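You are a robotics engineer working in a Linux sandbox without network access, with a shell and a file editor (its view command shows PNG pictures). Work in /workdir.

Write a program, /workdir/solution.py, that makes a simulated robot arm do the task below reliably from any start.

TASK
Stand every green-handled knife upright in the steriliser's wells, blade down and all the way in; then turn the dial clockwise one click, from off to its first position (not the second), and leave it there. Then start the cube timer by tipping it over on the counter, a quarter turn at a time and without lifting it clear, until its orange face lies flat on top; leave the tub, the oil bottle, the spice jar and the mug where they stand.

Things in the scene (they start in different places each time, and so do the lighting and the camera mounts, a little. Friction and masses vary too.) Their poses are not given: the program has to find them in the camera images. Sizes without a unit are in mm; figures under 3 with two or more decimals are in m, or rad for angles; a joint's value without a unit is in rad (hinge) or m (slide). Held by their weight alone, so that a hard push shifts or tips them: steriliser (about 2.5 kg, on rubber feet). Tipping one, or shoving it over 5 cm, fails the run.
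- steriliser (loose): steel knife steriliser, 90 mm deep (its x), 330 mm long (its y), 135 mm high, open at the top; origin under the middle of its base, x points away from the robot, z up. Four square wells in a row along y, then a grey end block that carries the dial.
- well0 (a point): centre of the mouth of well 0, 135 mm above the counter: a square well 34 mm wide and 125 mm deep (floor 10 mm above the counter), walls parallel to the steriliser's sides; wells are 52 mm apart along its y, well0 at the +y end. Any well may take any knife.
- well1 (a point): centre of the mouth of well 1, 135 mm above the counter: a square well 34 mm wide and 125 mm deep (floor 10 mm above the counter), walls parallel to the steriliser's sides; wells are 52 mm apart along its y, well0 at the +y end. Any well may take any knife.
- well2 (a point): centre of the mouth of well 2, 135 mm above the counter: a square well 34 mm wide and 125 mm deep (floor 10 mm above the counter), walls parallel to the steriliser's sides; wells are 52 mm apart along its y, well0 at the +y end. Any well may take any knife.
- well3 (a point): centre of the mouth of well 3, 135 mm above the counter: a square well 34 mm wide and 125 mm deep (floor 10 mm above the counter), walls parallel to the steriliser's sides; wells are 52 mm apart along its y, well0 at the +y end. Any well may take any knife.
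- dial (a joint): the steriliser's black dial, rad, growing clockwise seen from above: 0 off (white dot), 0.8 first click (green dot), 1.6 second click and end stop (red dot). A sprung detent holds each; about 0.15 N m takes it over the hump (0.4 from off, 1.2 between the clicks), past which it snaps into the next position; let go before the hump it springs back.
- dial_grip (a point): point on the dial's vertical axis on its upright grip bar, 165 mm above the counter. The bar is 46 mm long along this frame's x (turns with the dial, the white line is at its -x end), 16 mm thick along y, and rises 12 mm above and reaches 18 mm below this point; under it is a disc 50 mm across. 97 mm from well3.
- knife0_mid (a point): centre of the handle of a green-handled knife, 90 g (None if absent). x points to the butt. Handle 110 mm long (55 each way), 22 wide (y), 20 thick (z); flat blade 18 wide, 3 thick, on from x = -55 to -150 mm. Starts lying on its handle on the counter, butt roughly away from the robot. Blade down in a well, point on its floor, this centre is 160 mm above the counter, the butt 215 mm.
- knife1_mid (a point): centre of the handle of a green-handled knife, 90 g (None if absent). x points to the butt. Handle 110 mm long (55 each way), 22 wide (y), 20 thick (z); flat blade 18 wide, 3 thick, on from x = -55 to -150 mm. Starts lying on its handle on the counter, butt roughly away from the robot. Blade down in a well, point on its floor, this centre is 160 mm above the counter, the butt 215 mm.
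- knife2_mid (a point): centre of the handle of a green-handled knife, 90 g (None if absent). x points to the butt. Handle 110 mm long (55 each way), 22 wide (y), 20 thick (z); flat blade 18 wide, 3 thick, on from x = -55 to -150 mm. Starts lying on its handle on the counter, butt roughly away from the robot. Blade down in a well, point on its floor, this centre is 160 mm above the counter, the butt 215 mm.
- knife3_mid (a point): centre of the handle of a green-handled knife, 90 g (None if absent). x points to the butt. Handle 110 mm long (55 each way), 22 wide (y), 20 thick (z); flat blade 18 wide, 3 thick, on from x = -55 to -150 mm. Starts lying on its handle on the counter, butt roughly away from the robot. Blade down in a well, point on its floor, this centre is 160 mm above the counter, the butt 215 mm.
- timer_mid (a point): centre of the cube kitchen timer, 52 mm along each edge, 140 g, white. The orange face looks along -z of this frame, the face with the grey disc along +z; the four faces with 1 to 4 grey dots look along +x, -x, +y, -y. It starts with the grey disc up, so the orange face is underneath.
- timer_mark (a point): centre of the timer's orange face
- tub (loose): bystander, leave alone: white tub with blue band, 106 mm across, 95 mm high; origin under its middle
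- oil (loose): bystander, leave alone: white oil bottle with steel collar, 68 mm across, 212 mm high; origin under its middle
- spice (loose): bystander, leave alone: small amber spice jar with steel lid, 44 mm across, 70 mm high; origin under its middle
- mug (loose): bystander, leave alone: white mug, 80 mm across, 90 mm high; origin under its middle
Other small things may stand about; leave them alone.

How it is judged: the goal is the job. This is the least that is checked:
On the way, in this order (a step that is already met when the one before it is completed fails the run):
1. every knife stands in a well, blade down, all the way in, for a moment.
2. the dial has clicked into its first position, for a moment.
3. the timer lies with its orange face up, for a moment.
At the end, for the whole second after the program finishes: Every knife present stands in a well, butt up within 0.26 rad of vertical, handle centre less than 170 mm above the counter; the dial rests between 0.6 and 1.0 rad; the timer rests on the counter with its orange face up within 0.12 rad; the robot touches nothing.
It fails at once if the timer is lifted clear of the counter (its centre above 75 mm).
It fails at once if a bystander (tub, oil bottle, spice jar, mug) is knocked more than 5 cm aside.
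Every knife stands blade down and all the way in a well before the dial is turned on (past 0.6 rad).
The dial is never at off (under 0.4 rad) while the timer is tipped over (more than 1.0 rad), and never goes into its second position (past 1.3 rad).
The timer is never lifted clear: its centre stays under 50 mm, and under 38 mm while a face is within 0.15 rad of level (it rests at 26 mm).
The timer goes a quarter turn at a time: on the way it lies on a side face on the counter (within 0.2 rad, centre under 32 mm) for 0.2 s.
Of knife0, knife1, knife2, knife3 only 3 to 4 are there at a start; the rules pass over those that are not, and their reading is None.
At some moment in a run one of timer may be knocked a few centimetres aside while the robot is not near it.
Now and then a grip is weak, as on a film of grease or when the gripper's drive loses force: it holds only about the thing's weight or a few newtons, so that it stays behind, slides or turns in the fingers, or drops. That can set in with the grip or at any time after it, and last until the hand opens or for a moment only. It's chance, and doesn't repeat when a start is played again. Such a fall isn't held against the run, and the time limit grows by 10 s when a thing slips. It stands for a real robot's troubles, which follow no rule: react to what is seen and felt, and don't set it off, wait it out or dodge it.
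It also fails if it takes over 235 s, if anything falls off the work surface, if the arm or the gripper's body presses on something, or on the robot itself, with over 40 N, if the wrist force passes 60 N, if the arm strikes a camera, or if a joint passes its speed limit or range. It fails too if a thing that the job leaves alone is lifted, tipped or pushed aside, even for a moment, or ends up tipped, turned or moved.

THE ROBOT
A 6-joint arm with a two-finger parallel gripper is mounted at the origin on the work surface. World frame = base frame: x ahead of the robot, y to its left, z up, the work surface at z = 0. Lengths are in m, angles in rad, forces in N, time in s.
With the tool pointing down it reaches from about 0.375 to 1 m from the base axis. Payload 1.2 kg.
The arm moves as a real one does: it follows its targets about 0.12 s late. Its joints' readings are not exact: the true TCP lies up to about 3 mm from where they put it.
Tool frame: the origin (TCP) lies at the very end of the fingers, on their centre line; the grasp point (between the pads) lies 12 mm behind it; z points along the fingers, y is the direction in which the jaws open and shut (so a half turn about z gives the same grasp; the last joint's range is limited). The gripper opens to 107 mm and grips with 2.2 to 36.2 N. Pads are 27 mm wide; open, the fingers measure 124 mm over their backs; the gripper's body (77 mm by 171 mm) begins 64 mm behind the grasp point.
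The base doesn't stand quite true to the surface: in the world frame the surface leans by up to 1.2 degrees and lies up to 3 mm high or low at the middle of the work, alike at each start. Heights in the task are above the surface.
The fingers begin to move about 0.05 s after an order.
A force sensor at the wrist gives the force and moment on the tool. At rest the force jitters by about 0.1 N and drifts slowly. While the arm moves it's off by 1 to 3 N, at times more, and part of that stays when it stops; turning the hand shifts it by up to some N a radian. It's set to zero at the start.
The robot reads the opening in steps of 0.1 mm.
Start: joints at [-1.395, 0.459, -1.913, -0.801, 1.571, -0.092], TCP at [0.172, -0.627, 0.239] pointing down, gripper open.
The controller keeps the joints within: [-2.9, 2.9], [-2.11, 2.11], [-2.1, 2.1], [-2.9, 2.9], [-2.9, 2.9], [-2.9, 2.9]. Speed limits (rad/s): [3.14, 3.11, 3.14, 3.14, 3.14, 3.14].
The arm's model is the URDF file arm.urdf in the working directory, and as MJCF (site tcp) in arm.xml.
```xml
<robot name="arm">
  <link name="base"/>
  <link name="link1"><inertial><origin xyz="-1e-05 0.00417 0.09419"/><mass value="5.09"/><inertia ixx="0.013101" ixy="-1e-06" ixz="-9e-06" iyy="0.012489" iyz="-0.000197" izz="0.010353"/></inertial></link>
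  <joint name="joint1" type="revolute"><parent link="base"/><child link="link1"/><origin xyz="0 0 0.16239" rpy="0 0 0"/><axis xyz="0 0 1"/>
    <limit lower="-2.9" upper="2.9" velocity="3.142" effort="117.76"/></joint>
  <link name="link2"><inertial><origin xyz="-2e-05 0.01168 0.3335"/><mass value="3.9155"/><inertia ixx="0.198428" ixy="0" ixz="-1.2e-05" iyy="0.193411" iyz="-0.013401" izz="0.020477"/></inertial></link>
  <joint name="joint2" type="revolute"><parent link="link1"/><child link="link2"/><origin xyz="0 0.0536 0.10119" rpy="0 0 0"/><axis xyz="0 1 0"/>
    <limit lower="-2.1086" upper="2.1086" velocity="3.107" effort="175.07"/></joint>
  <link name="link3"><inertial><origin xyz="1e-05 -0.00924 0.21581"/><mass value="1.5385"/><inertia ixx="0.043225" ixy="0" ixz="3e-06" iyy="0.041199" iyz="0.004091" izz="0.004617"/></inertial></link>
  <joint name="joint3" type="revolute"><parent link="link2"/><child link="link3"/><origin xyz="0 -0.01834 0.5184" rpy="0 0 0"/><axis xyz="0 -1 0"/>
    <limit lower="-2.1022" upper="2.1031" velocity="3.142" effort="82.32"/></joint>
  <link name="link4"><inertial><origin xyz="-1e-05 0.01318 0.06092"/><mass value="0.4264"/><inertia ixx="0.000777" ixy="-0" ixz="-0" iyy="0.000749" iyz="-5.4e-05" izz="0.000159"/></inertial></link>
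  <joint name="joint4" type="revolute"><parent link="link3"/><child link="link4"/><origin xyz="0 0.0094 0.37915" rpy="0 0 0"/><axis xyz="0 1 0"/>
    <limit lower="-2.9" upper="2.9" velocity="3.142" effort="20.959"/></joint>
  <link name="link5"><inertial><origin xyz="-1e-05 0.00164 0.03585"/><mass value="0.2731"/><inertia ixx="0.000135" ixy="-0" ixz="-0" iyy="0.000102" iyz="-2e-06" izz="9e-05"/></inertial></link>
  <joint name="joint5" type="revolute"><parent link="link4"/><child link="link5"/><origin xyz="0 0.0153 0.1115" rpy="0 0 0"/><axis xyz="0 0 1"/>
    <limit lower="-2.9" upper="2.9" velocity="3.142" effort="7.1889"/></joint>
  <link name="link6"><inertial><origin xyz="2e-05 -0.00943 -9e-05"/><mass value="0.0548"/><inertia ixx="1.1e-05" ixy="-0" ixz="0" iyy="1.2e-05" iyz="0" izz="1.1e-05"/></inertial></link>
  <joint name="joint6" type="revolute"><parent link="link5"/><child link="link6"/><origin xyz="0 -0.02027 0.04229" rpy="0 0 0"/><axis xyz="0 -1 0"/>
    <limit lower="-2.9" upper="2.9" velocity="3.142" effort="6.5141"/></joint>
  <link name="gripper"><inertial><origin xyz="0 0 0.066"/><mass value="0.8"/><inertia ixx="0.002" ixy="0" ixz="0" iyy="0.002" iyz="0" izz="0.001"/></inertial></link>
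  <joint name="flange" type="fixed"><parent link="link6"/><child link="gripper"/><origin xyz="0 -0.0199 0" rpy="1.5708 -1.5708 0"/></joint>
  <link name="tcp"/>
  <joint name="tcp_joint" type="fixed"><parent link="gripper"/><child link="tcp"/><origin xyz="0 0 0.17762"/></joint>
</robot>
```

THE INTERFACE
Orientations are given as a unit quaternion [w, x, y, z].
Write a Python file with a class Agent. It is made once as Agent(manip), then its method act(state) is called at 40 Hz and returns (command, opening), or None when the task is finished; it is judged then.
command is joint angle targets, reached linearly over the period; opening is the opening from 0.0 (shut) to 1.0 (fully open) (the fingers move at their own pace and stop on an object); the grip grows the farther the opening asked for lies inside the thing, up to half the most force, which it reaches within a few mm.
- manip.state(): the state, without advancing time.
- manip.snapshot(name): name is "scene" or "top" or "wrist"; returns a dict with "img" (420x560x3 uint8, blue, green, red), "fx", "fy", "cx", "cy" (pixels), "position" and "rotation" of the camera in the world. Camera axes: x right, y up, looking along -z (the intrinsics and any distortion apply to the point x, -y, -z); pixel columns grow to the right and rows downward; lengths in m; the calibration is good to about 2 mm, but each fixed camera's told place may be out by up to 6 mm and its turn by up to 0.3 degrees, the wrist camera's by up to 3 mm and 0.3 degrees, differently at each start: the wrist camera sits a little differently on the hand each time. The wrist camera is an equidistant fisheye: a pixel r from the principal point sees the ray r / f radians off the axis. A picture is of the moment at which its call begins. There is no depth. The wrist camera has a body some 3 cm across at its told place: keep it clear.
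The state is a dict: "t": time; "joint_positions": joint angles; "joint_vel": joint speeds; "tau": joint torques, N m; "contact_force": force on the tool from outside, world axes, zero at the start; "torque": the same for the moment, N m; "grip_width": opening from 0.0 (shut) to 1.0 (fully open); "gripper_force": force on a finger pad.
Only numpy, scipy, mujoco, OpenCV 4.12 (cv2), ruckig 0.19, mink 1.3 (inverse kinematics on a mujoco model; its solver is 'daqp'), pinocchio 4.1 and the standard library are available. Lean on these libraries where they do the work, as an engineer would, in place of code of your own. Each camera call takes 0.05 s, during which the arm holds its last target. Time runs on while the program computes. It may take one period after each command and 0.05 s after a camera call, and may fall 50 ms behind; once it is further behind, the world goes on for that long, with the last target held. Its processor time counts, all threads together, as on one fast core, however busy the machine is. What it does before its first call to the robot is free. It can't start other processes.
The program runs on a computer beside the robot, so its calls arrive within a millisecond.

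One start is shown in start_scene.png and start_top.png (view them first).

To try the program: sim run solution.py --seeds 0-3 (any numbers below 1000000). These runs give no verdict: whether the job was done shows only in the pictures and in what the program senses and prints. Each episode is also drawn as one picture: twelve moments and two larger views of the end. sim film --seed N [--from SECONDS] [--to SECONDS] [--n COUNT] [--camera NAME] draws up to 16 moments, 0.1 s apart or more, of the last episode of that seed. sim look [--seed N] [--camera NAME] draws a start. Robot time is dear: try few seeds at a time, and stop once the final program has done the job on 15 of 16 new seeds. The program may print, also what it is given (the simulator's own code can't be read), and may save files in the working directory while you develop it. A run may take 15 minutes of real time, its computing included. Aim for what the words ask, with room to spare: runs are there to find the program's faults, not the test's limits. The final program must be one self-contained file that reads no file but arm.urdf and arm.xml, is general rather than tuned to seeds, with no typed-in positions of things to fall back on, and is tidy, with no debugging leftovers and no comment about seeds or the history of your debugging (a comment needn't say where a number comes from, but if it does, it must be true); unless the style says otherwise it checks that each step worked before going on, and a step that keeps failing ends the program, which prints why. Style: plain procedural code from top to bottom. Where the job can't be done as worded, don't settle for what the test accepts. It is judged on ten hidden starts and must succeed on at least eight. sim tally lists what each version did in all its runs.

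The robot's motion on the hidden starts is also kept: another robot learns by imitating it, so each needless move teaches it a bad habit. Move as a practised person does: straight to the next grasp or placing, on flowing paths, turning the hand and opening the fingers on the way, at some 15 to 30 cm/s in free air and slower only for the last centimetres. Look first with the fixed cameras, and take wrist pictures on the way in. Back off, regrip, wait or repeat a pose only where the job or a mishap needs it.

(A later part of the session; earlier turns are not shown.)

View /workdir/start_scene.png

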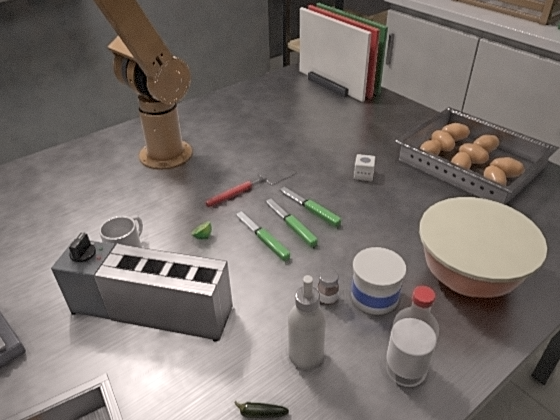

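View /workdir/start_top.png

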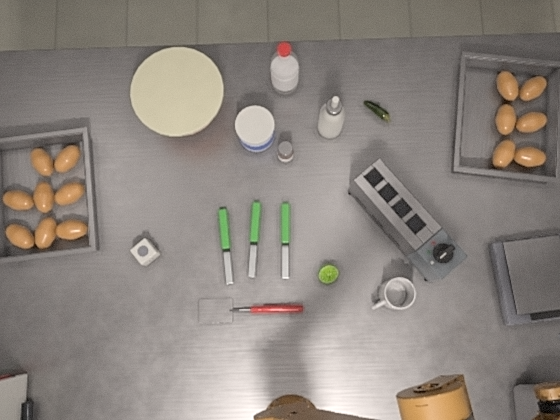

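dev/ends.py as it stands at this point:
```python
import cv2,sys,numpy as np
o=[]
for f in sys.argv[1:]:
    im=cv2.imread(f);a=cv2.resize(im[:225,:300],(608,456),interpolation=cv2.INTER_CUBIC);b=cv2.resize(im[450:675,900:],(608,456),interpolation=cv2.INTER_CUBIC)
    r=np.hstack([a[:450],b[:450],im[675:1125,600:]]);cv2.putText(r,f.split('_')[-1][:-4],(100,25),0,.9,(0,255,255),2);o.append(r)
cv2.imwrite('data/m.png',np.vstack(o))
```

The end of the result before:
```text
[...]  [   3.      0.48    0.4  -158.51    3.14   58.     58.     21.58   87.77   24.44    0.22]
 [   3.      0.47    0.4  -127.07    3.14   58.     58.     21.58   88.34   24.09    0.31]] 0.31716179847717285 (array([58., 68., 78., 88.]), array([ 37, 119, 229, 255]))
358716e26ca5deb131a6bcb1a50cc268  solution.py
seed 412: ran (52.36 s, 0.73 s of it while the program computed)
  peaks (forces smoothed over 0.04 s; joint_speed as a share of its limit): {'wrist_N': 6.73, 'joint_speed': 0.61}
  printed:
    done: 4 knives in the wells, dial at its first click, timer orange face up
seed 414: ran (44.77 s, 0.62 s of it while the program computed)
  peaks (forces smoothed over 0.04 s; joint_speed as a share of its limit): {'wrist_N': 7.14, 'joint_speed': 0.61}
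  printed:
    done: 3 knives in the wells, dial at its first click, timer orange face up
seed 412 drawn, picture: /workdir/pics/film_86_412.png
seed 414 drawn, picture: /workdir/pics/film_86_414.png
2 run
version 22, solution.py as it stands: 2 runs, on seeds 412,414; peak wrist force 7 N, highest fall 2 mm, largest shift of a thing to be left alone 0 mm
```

```bash
cd /workdir && cat > dev/batch.sh <<'E'
cd /workdir; sim run solution.py --seeds $1 > data/last.txt; grep -v -e printed: -e drawn data/last.txt; python dev/ends.py $(grep -o '/workdir/pics.*png' data/last.txt); sim tally | tail -1
E
bash dev/batch.sh 500-503
```

View /workdir/data/m.png

```text
seed 500: ran (43.32 s, 0.59 s of it while the program computed)
  peaks (forces smoothed over 0.04 s; joint_speed as a share of its limit): {'wrist_N': 7.42, 'joint_speed': 0.6}
    done: 3 knives in the wells, dial at its first click, timer orange face up
seed 501: ran (43.11 s, 0.76 s of it while the program computed)
  peaks (forces smoothed over 0.04 s; joint_speed as a share of its limit): {'wrist_N': 7.44, 'joint_speed': 0.71}
    done: 3 knives in the wells, dial at its first click, timer orange face up
seed 502: ran (51.8 s, 0.82 s of it while the program computed)
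  peaks (forces smoothed over 0.04 s; joint_speed as a share of its limit): {'wrist_N': 5.98, 'joint_speed': 0.6}
    done: 4 knives in the wells, dial at its first click, timer orange face up
seed 503: ran (44.55 s, 0.57 s of it while the program computed)
  peaks (forces smoothed over 0.04 s; joint_speed as a share of its limit): {'wrist_N': 6.91, 'joint_speed': 0.62}
    done: 3 knives in the wells, dial at its first click, timer orange face up
4 run
version 22, solution.py as it stands: 6 runs, on seeds 412,414,500-503; peak wrist force 7 N, highest fall 2 mm, largest shift of a thing to be left alone 0 mm
```

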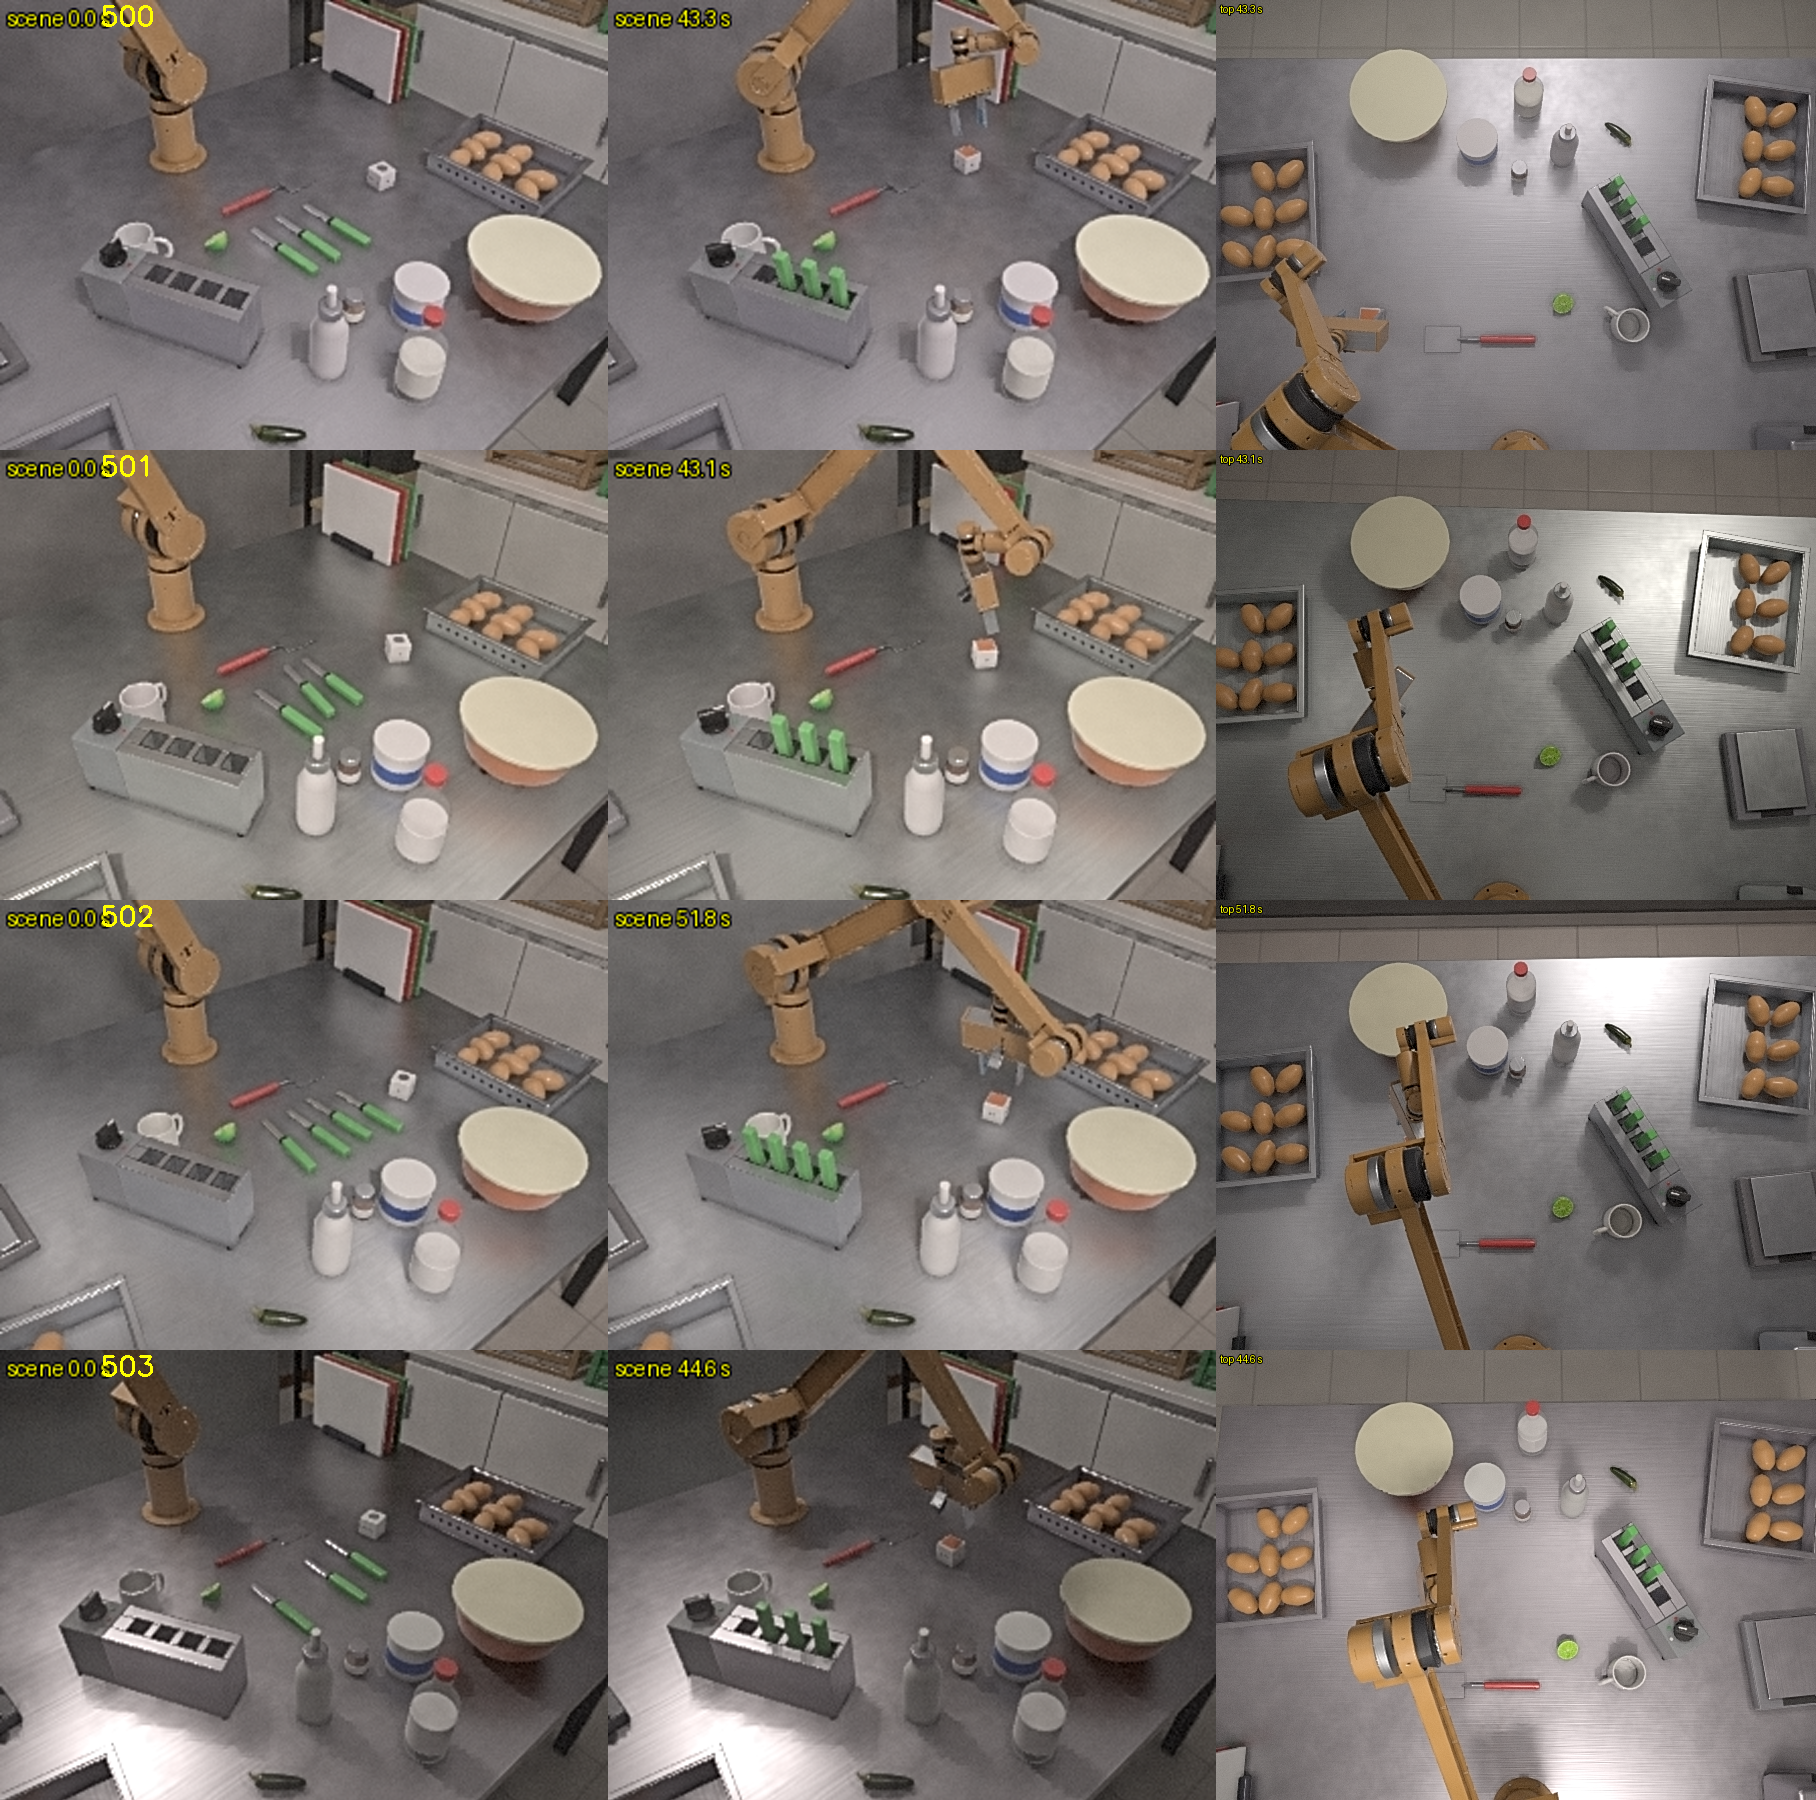

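```bash
bash /workdir/dev/batch.sh 504-507
```

View /workdir/data/m.png

```text
seed 504: ran (53.03 s, 0.8 s of it while the program computed)
  peaks (forces smoothed over 0.04 s; joint_speed as a share of its limit): {'wrist_N': 6.07, 'joint_speed': 0.6}
    done: 4 knives in the wells, dial at its first click, timer orange face up
seed 505: ran (44.13 s, 0.71 s of it while the program computed)
  peaks (forces smoothed over 0.04 s; joint_speed as a share of its limit): {'wrist_N': 7.67, 'joint_speed': 0.65}
    done: 3 knives in the wells, dial at its first click, timer orange face up
seed 506: ran (52.86 s, 0.61 s of it while the program computed)
  peaks (forces smoothed over 0.04 s; joint_speed as a share of its limit): {'wrist_N': 11.17, 'joint_speed': 0.6}
    done: 4 knives in the wells, dial at its first click, timer orange face up
seed 507: ran (51.46 s, 0.73 s of it while the program computed)
  peaks (forces smoothed over 0.04 s; joint_speed as a share of its limit): {'wrist_N': 6.17, 'joint_speed': 0.6}
    done: 4 knives in the wells, dial at its first click, timer orange face up
4 run
version 22, solution.py as it stands: 10 runs, on seeds 412,414,500-507; peak wrist force 11 N, highest fall 2 mm, largest shift of a thing to be left alone 0 mm
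```

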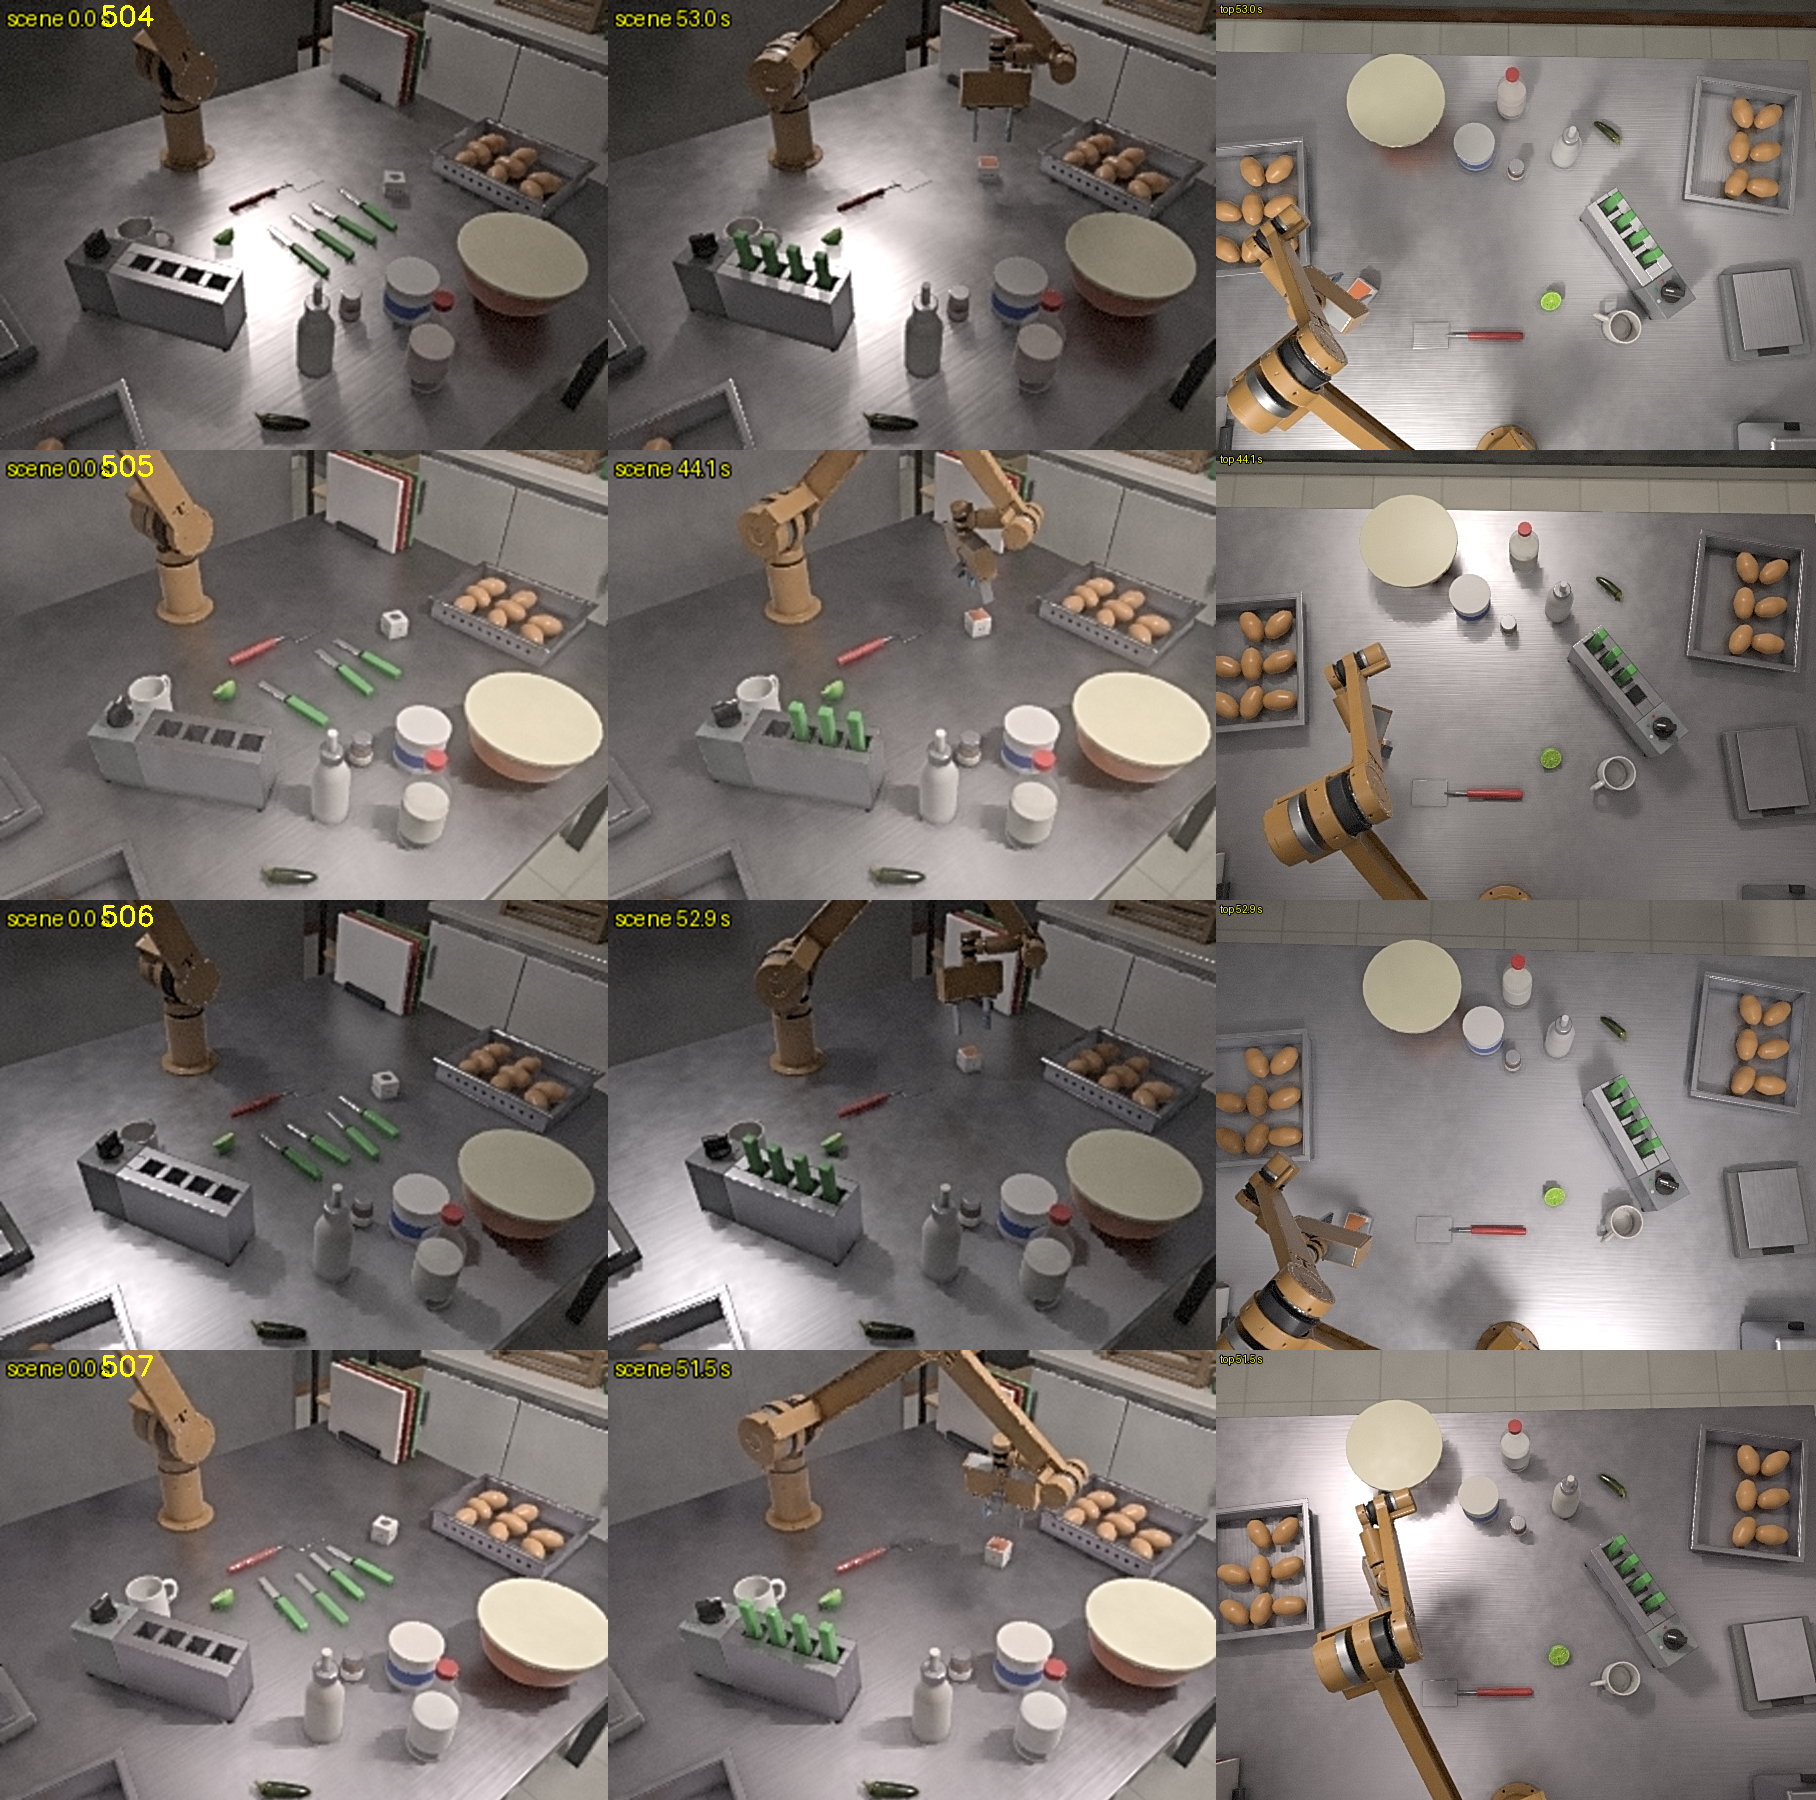

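```bash
bash /workdir/dev/batch.sh 508-511
```

View /workdir/data/m.png

```text
seed 508: ran (45.64 s, 0.54 s of it while the program computed)
  peaks (forces smoothed over 0.04 s; joint_speed as a share of its limit): {'wrist_N': 5.68, 'joint_speed': 0.6}
    the knife moved in the hand or met the rim; aiming again
    done: 3 knives in the wells, dial at its first click, timer orange face up
seed 509: ran (45.08 s, 0.73 s of it while the program computed)
  peaks (forces smoothed over 0.04 s; joint_speed as a share of its limit): {'wrist_N': 9.27, 'joint_speed': 0.7}
    the knife moved in the hand or met the rim; aiming again
    done: 3 knives in the wells, dial at its first click, timer orange face up
seed 510: ran (52.41 s, 0.48 s of it while the program computed)
  peaks (forces smoothed over 0.04 s; joint_speed as a share of its limit): {'wrist_N': 6.83, 'joint_speed': 0.61}
    done: 4 knives in the wells, dial at its first click, timer orange face up
seed 511: ran (57.89 s, 0.57 s of it while the program computed)
  peaks (forces smoothed over 0.04 s; joint_speed as a share of its limit): {'wrist_N': 9.53, 'joint_speed': 0.67}
    the knife moved in the hand or met the rim; aiming again
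    the knife slipped out of the hand; looking again
    done: 4 knives in the wells, dial at its first click, timer orange face up
4 run
version 22, solution.py as it stands: 14 runs, on seeds 412,414,500-511; peak wrist force 11 N, highest fall 2 mm, largest shift of a thing to be left alone 0 mm
```

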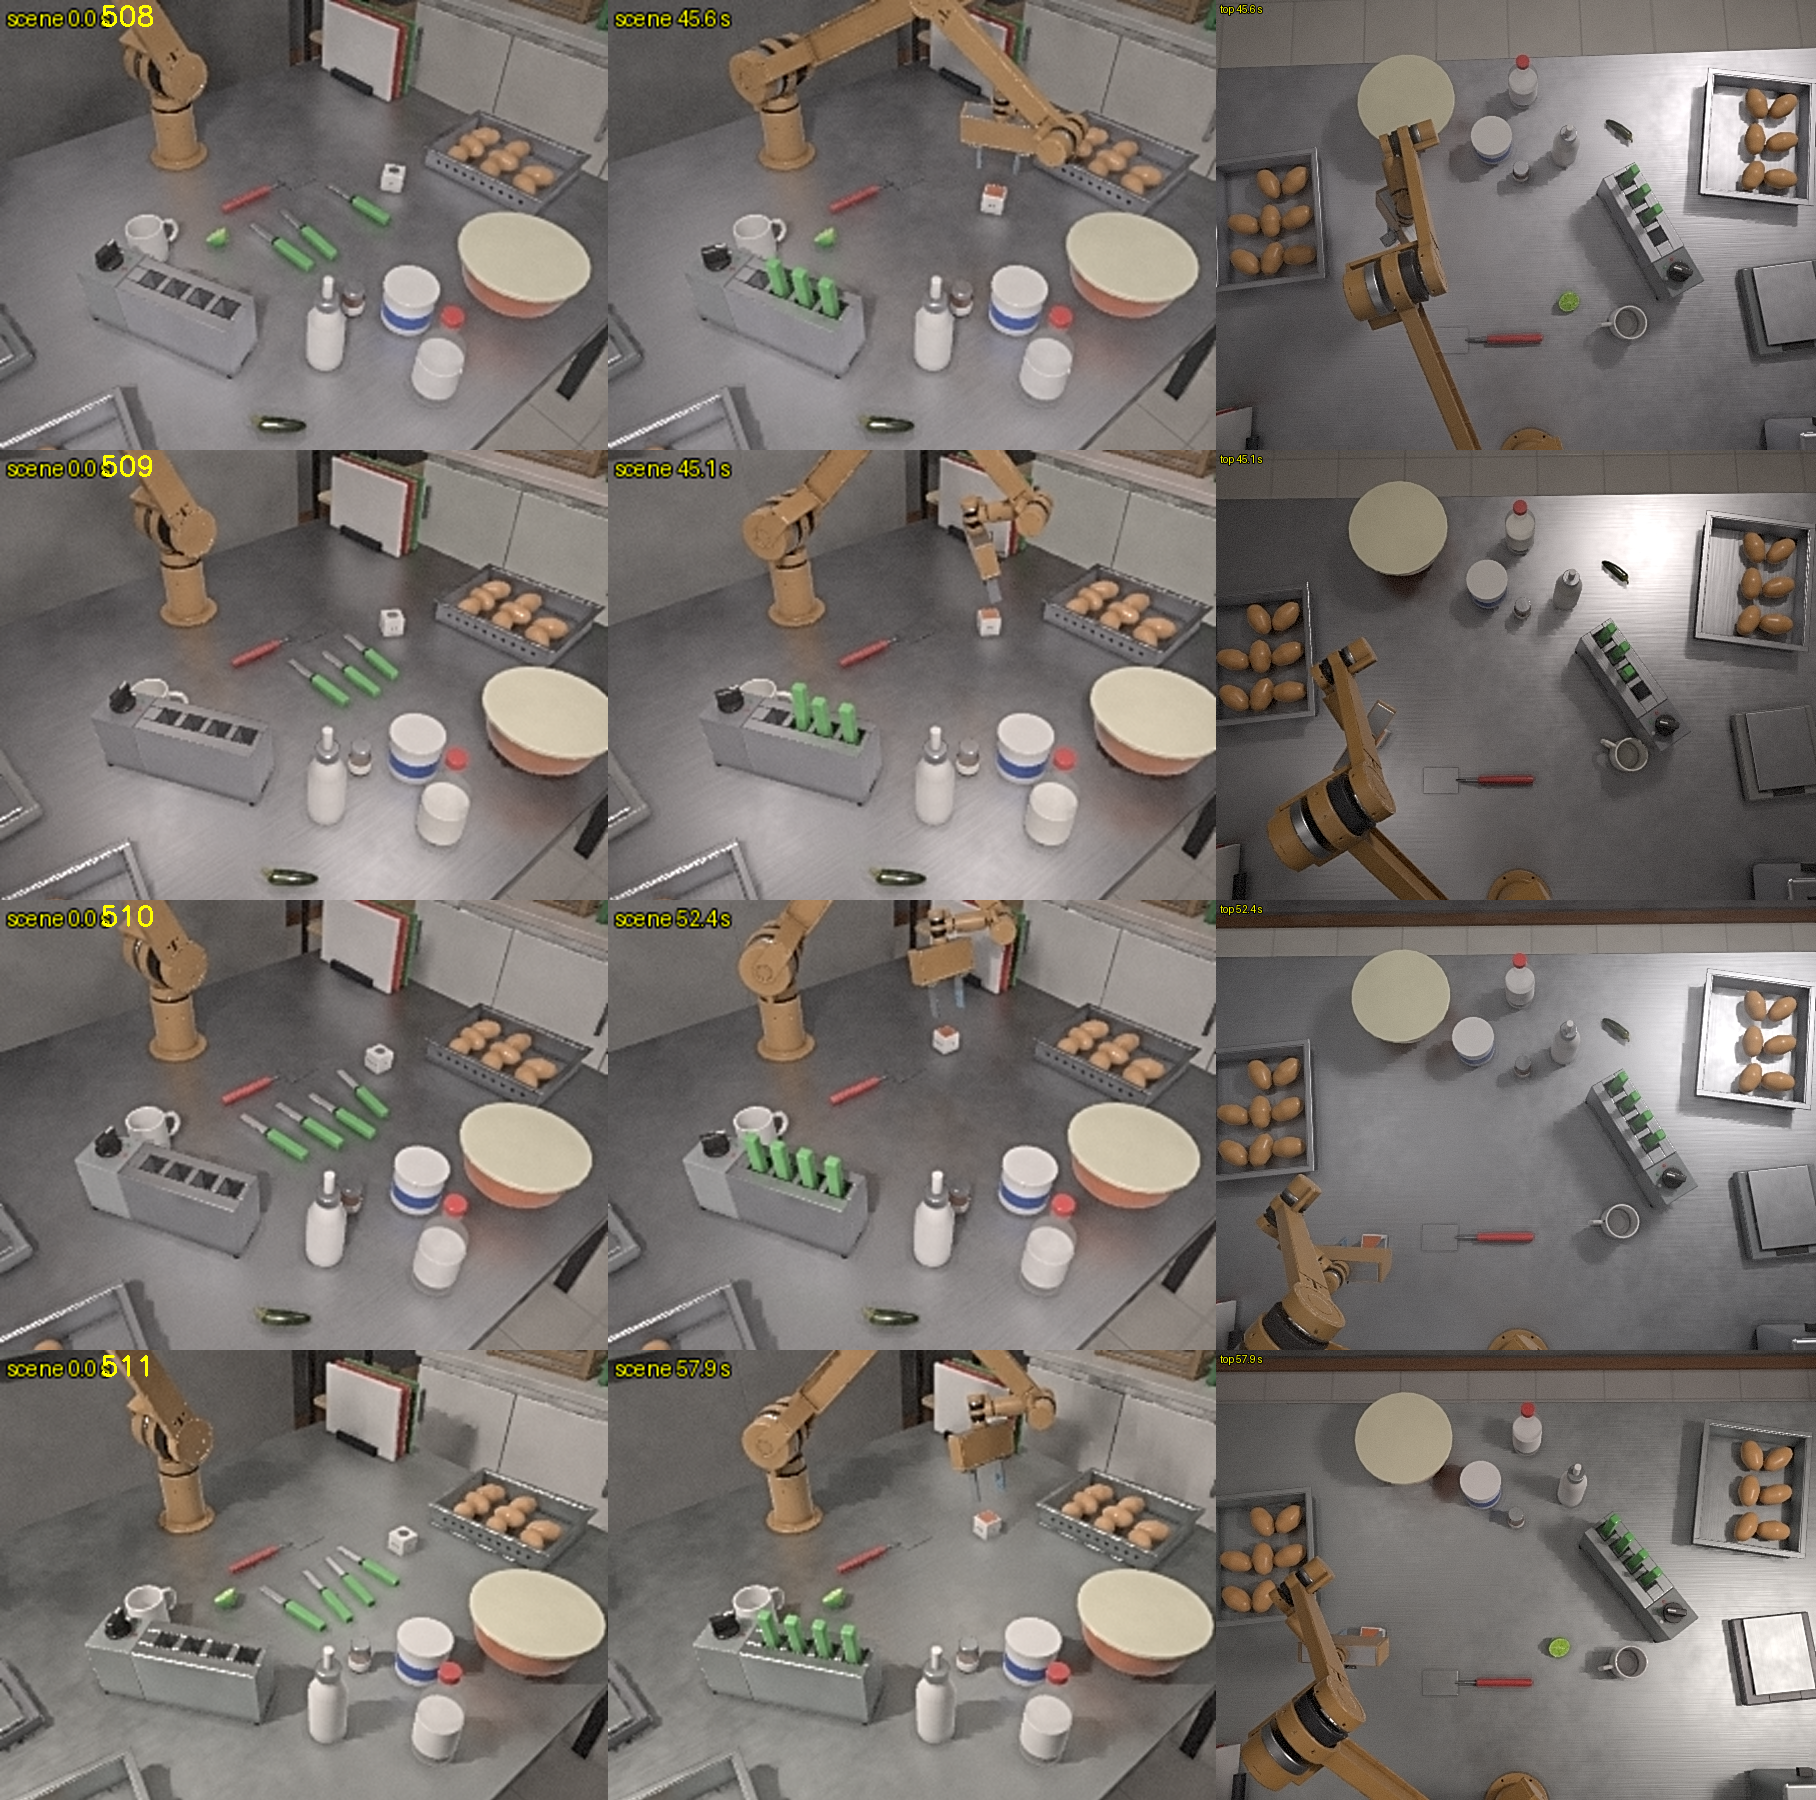

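```bash
bash /workdir/dev/batch.sh 512-515; cd /workdir; md5sum solution.py; wc -l solution.py; grep -n -i -E 'seed|debug|pickle|open\(|imwrite' solution.py; grep -n '^import\|^from' solution.py
```

View /workdir/data/m.png

```text
seed 512: ran (45.02 s, 0.64 s of it while the program computed)
  peaks (forces smoothed over 0.04 s; joint_speed as a share of its limit): {'wrist_N': 6.29, 'joint_speed': 0.6}
    done: 3 knives in the wells, dial at its first click, timer orange face up
seed 513: ran (51.82 s, 0.57 s of it while the program computed)
  peaks (forces smoothed over 0.04 s; joint_speed as a share of its limit): {'wrist_N': 7.33, 'joint_speed': 0.62}
    done: 4 knives in the wells, dial at its first click, timer orange face up
seed 514: ran (43.38 s, 0.75 s of it while the program computed)
  peaks (forces smoothed over 0.04 s; joint_speed as a share of its limit): {'wrist_N': 9.08, 'joint_speed': 0.6}
    done: 3 knives in the wells, dial at its first click, timer orange face up
seed 515: ran (52.65 s, 0.55 s of it while the program computed)
  peaks (forces smoothed over 0.04 s; joint_speed as a share of its limit): {'wrist_N': 7.18, 'joint_speed': 0.65}
    done: 4 knives in the wells, dial at its first click, timer orange face up
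4 run
version 22, solution.py as it stands: 18 runs, on seeds 412,414,500-515; peak wrist force 11 N, highest fall 2 mm, largest shift of a thing to be left alone 0 mm
358716e26ca5deb131a6bcb1a50cc268  solution.py
1396 solution.py
7:from collections import deque
8:from itertools import combinations, product
9:from types import SimpleNamespace
11:import cv2
12:import mujoco
13:import numpy as np
14:from scipy.optimize import least_squares, linear_sum_assignment
15:from scipy.spatial.transform import Rotation
```

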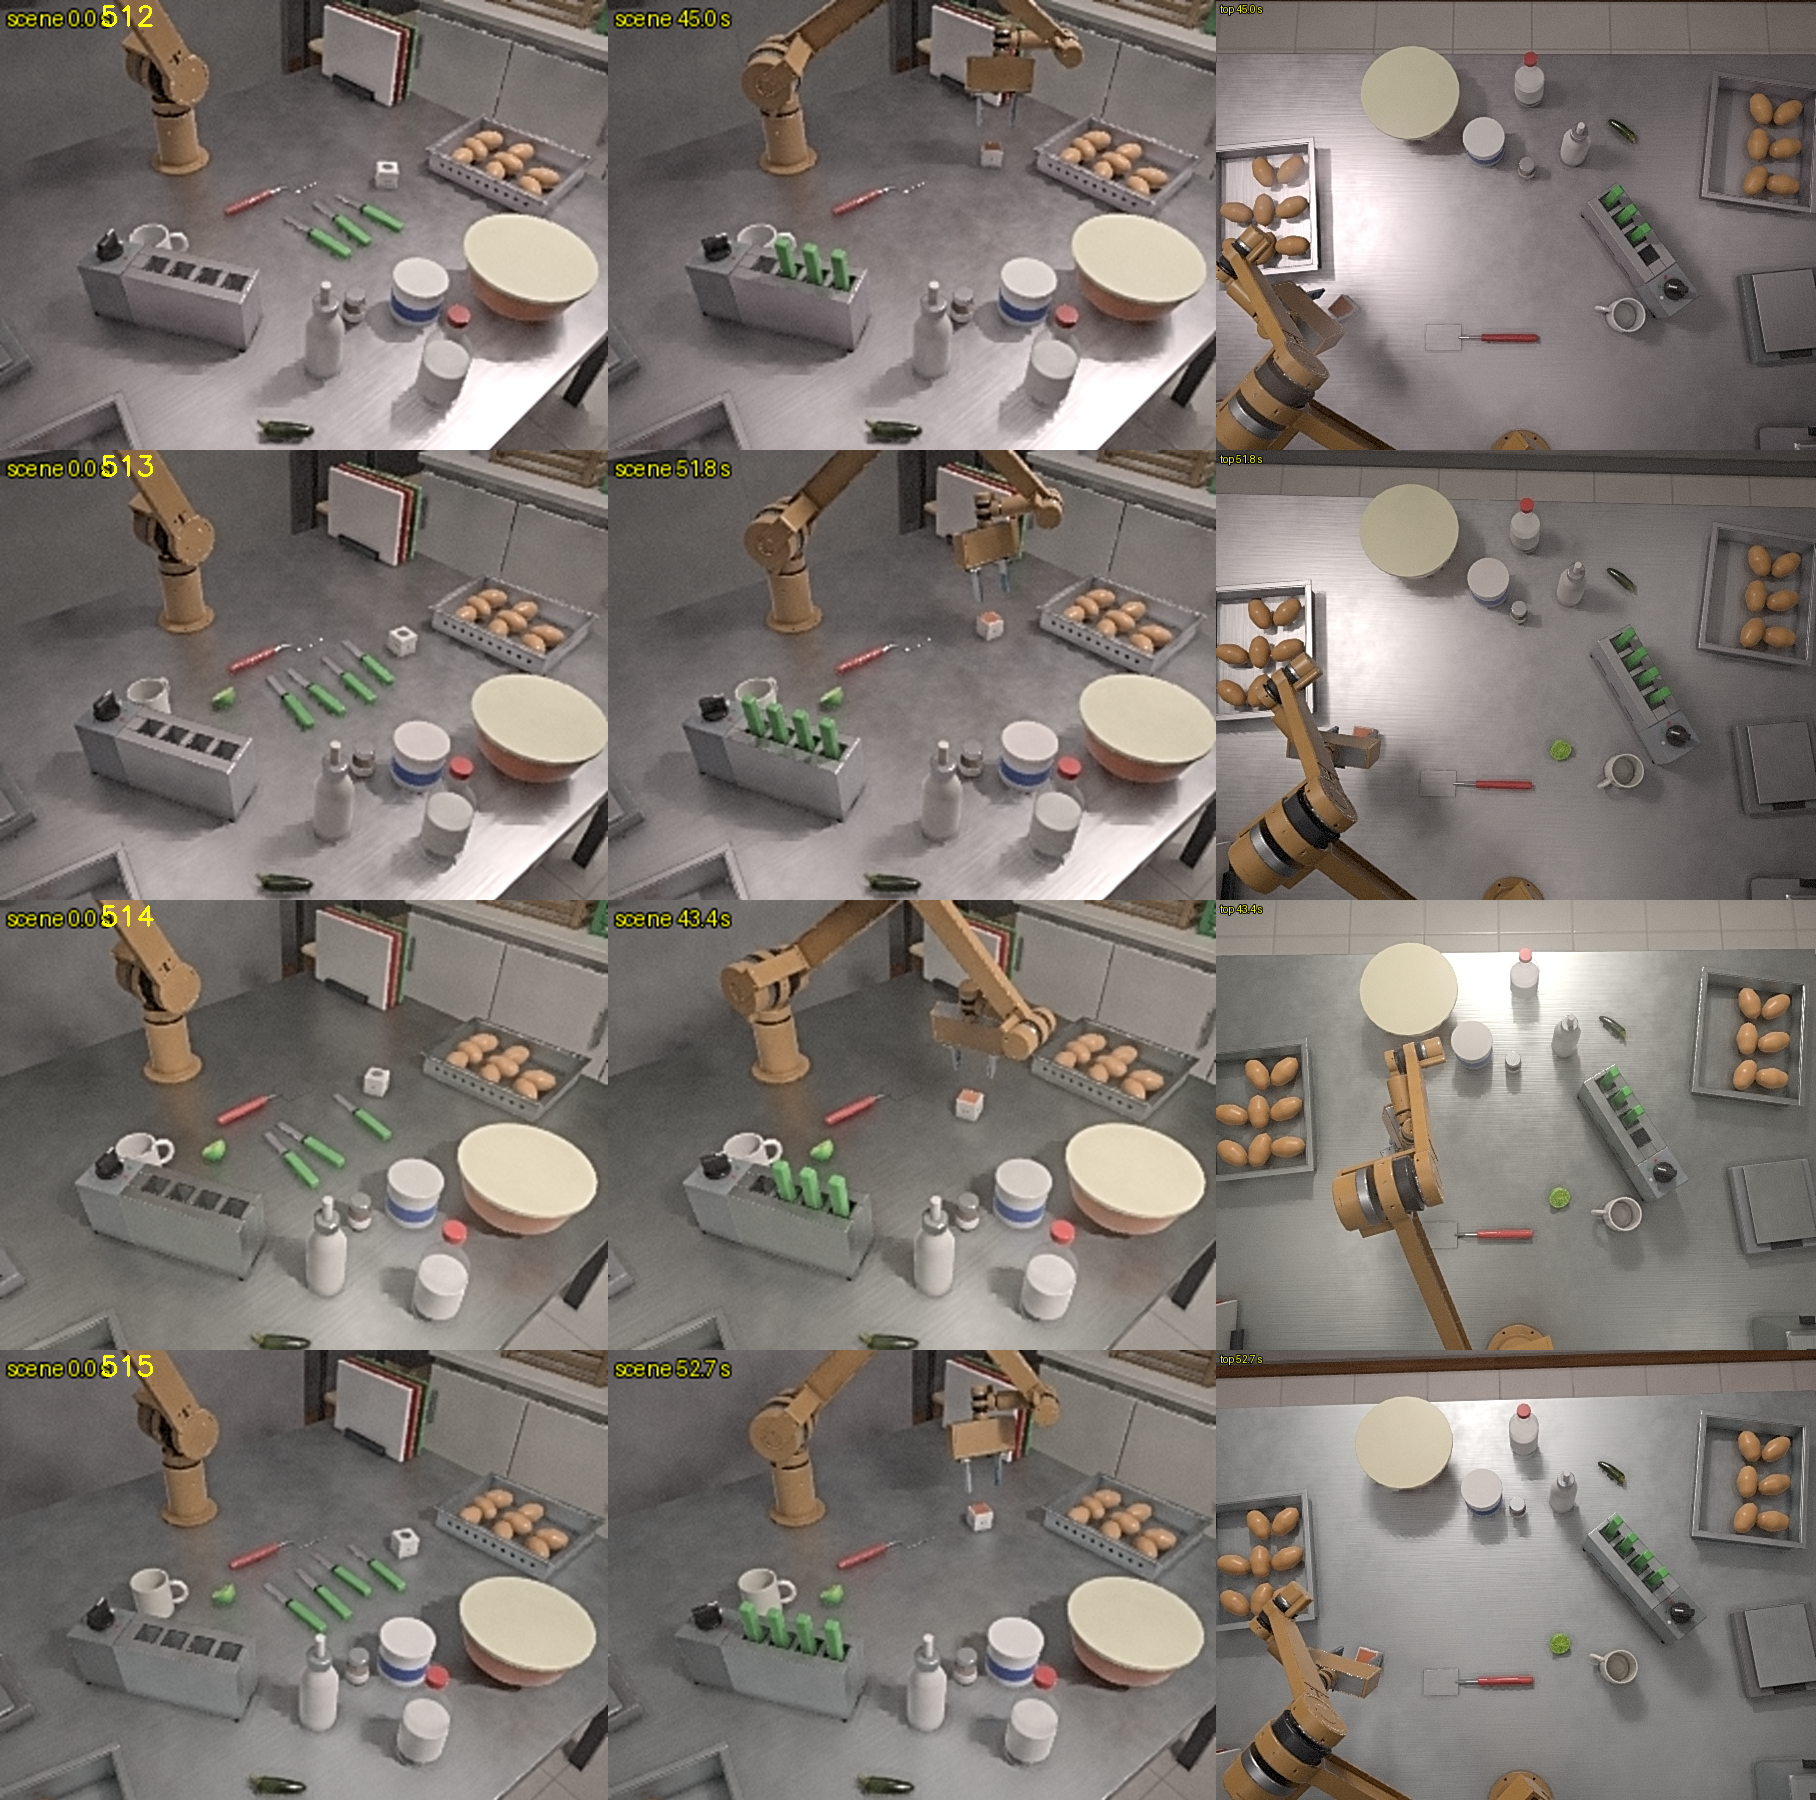

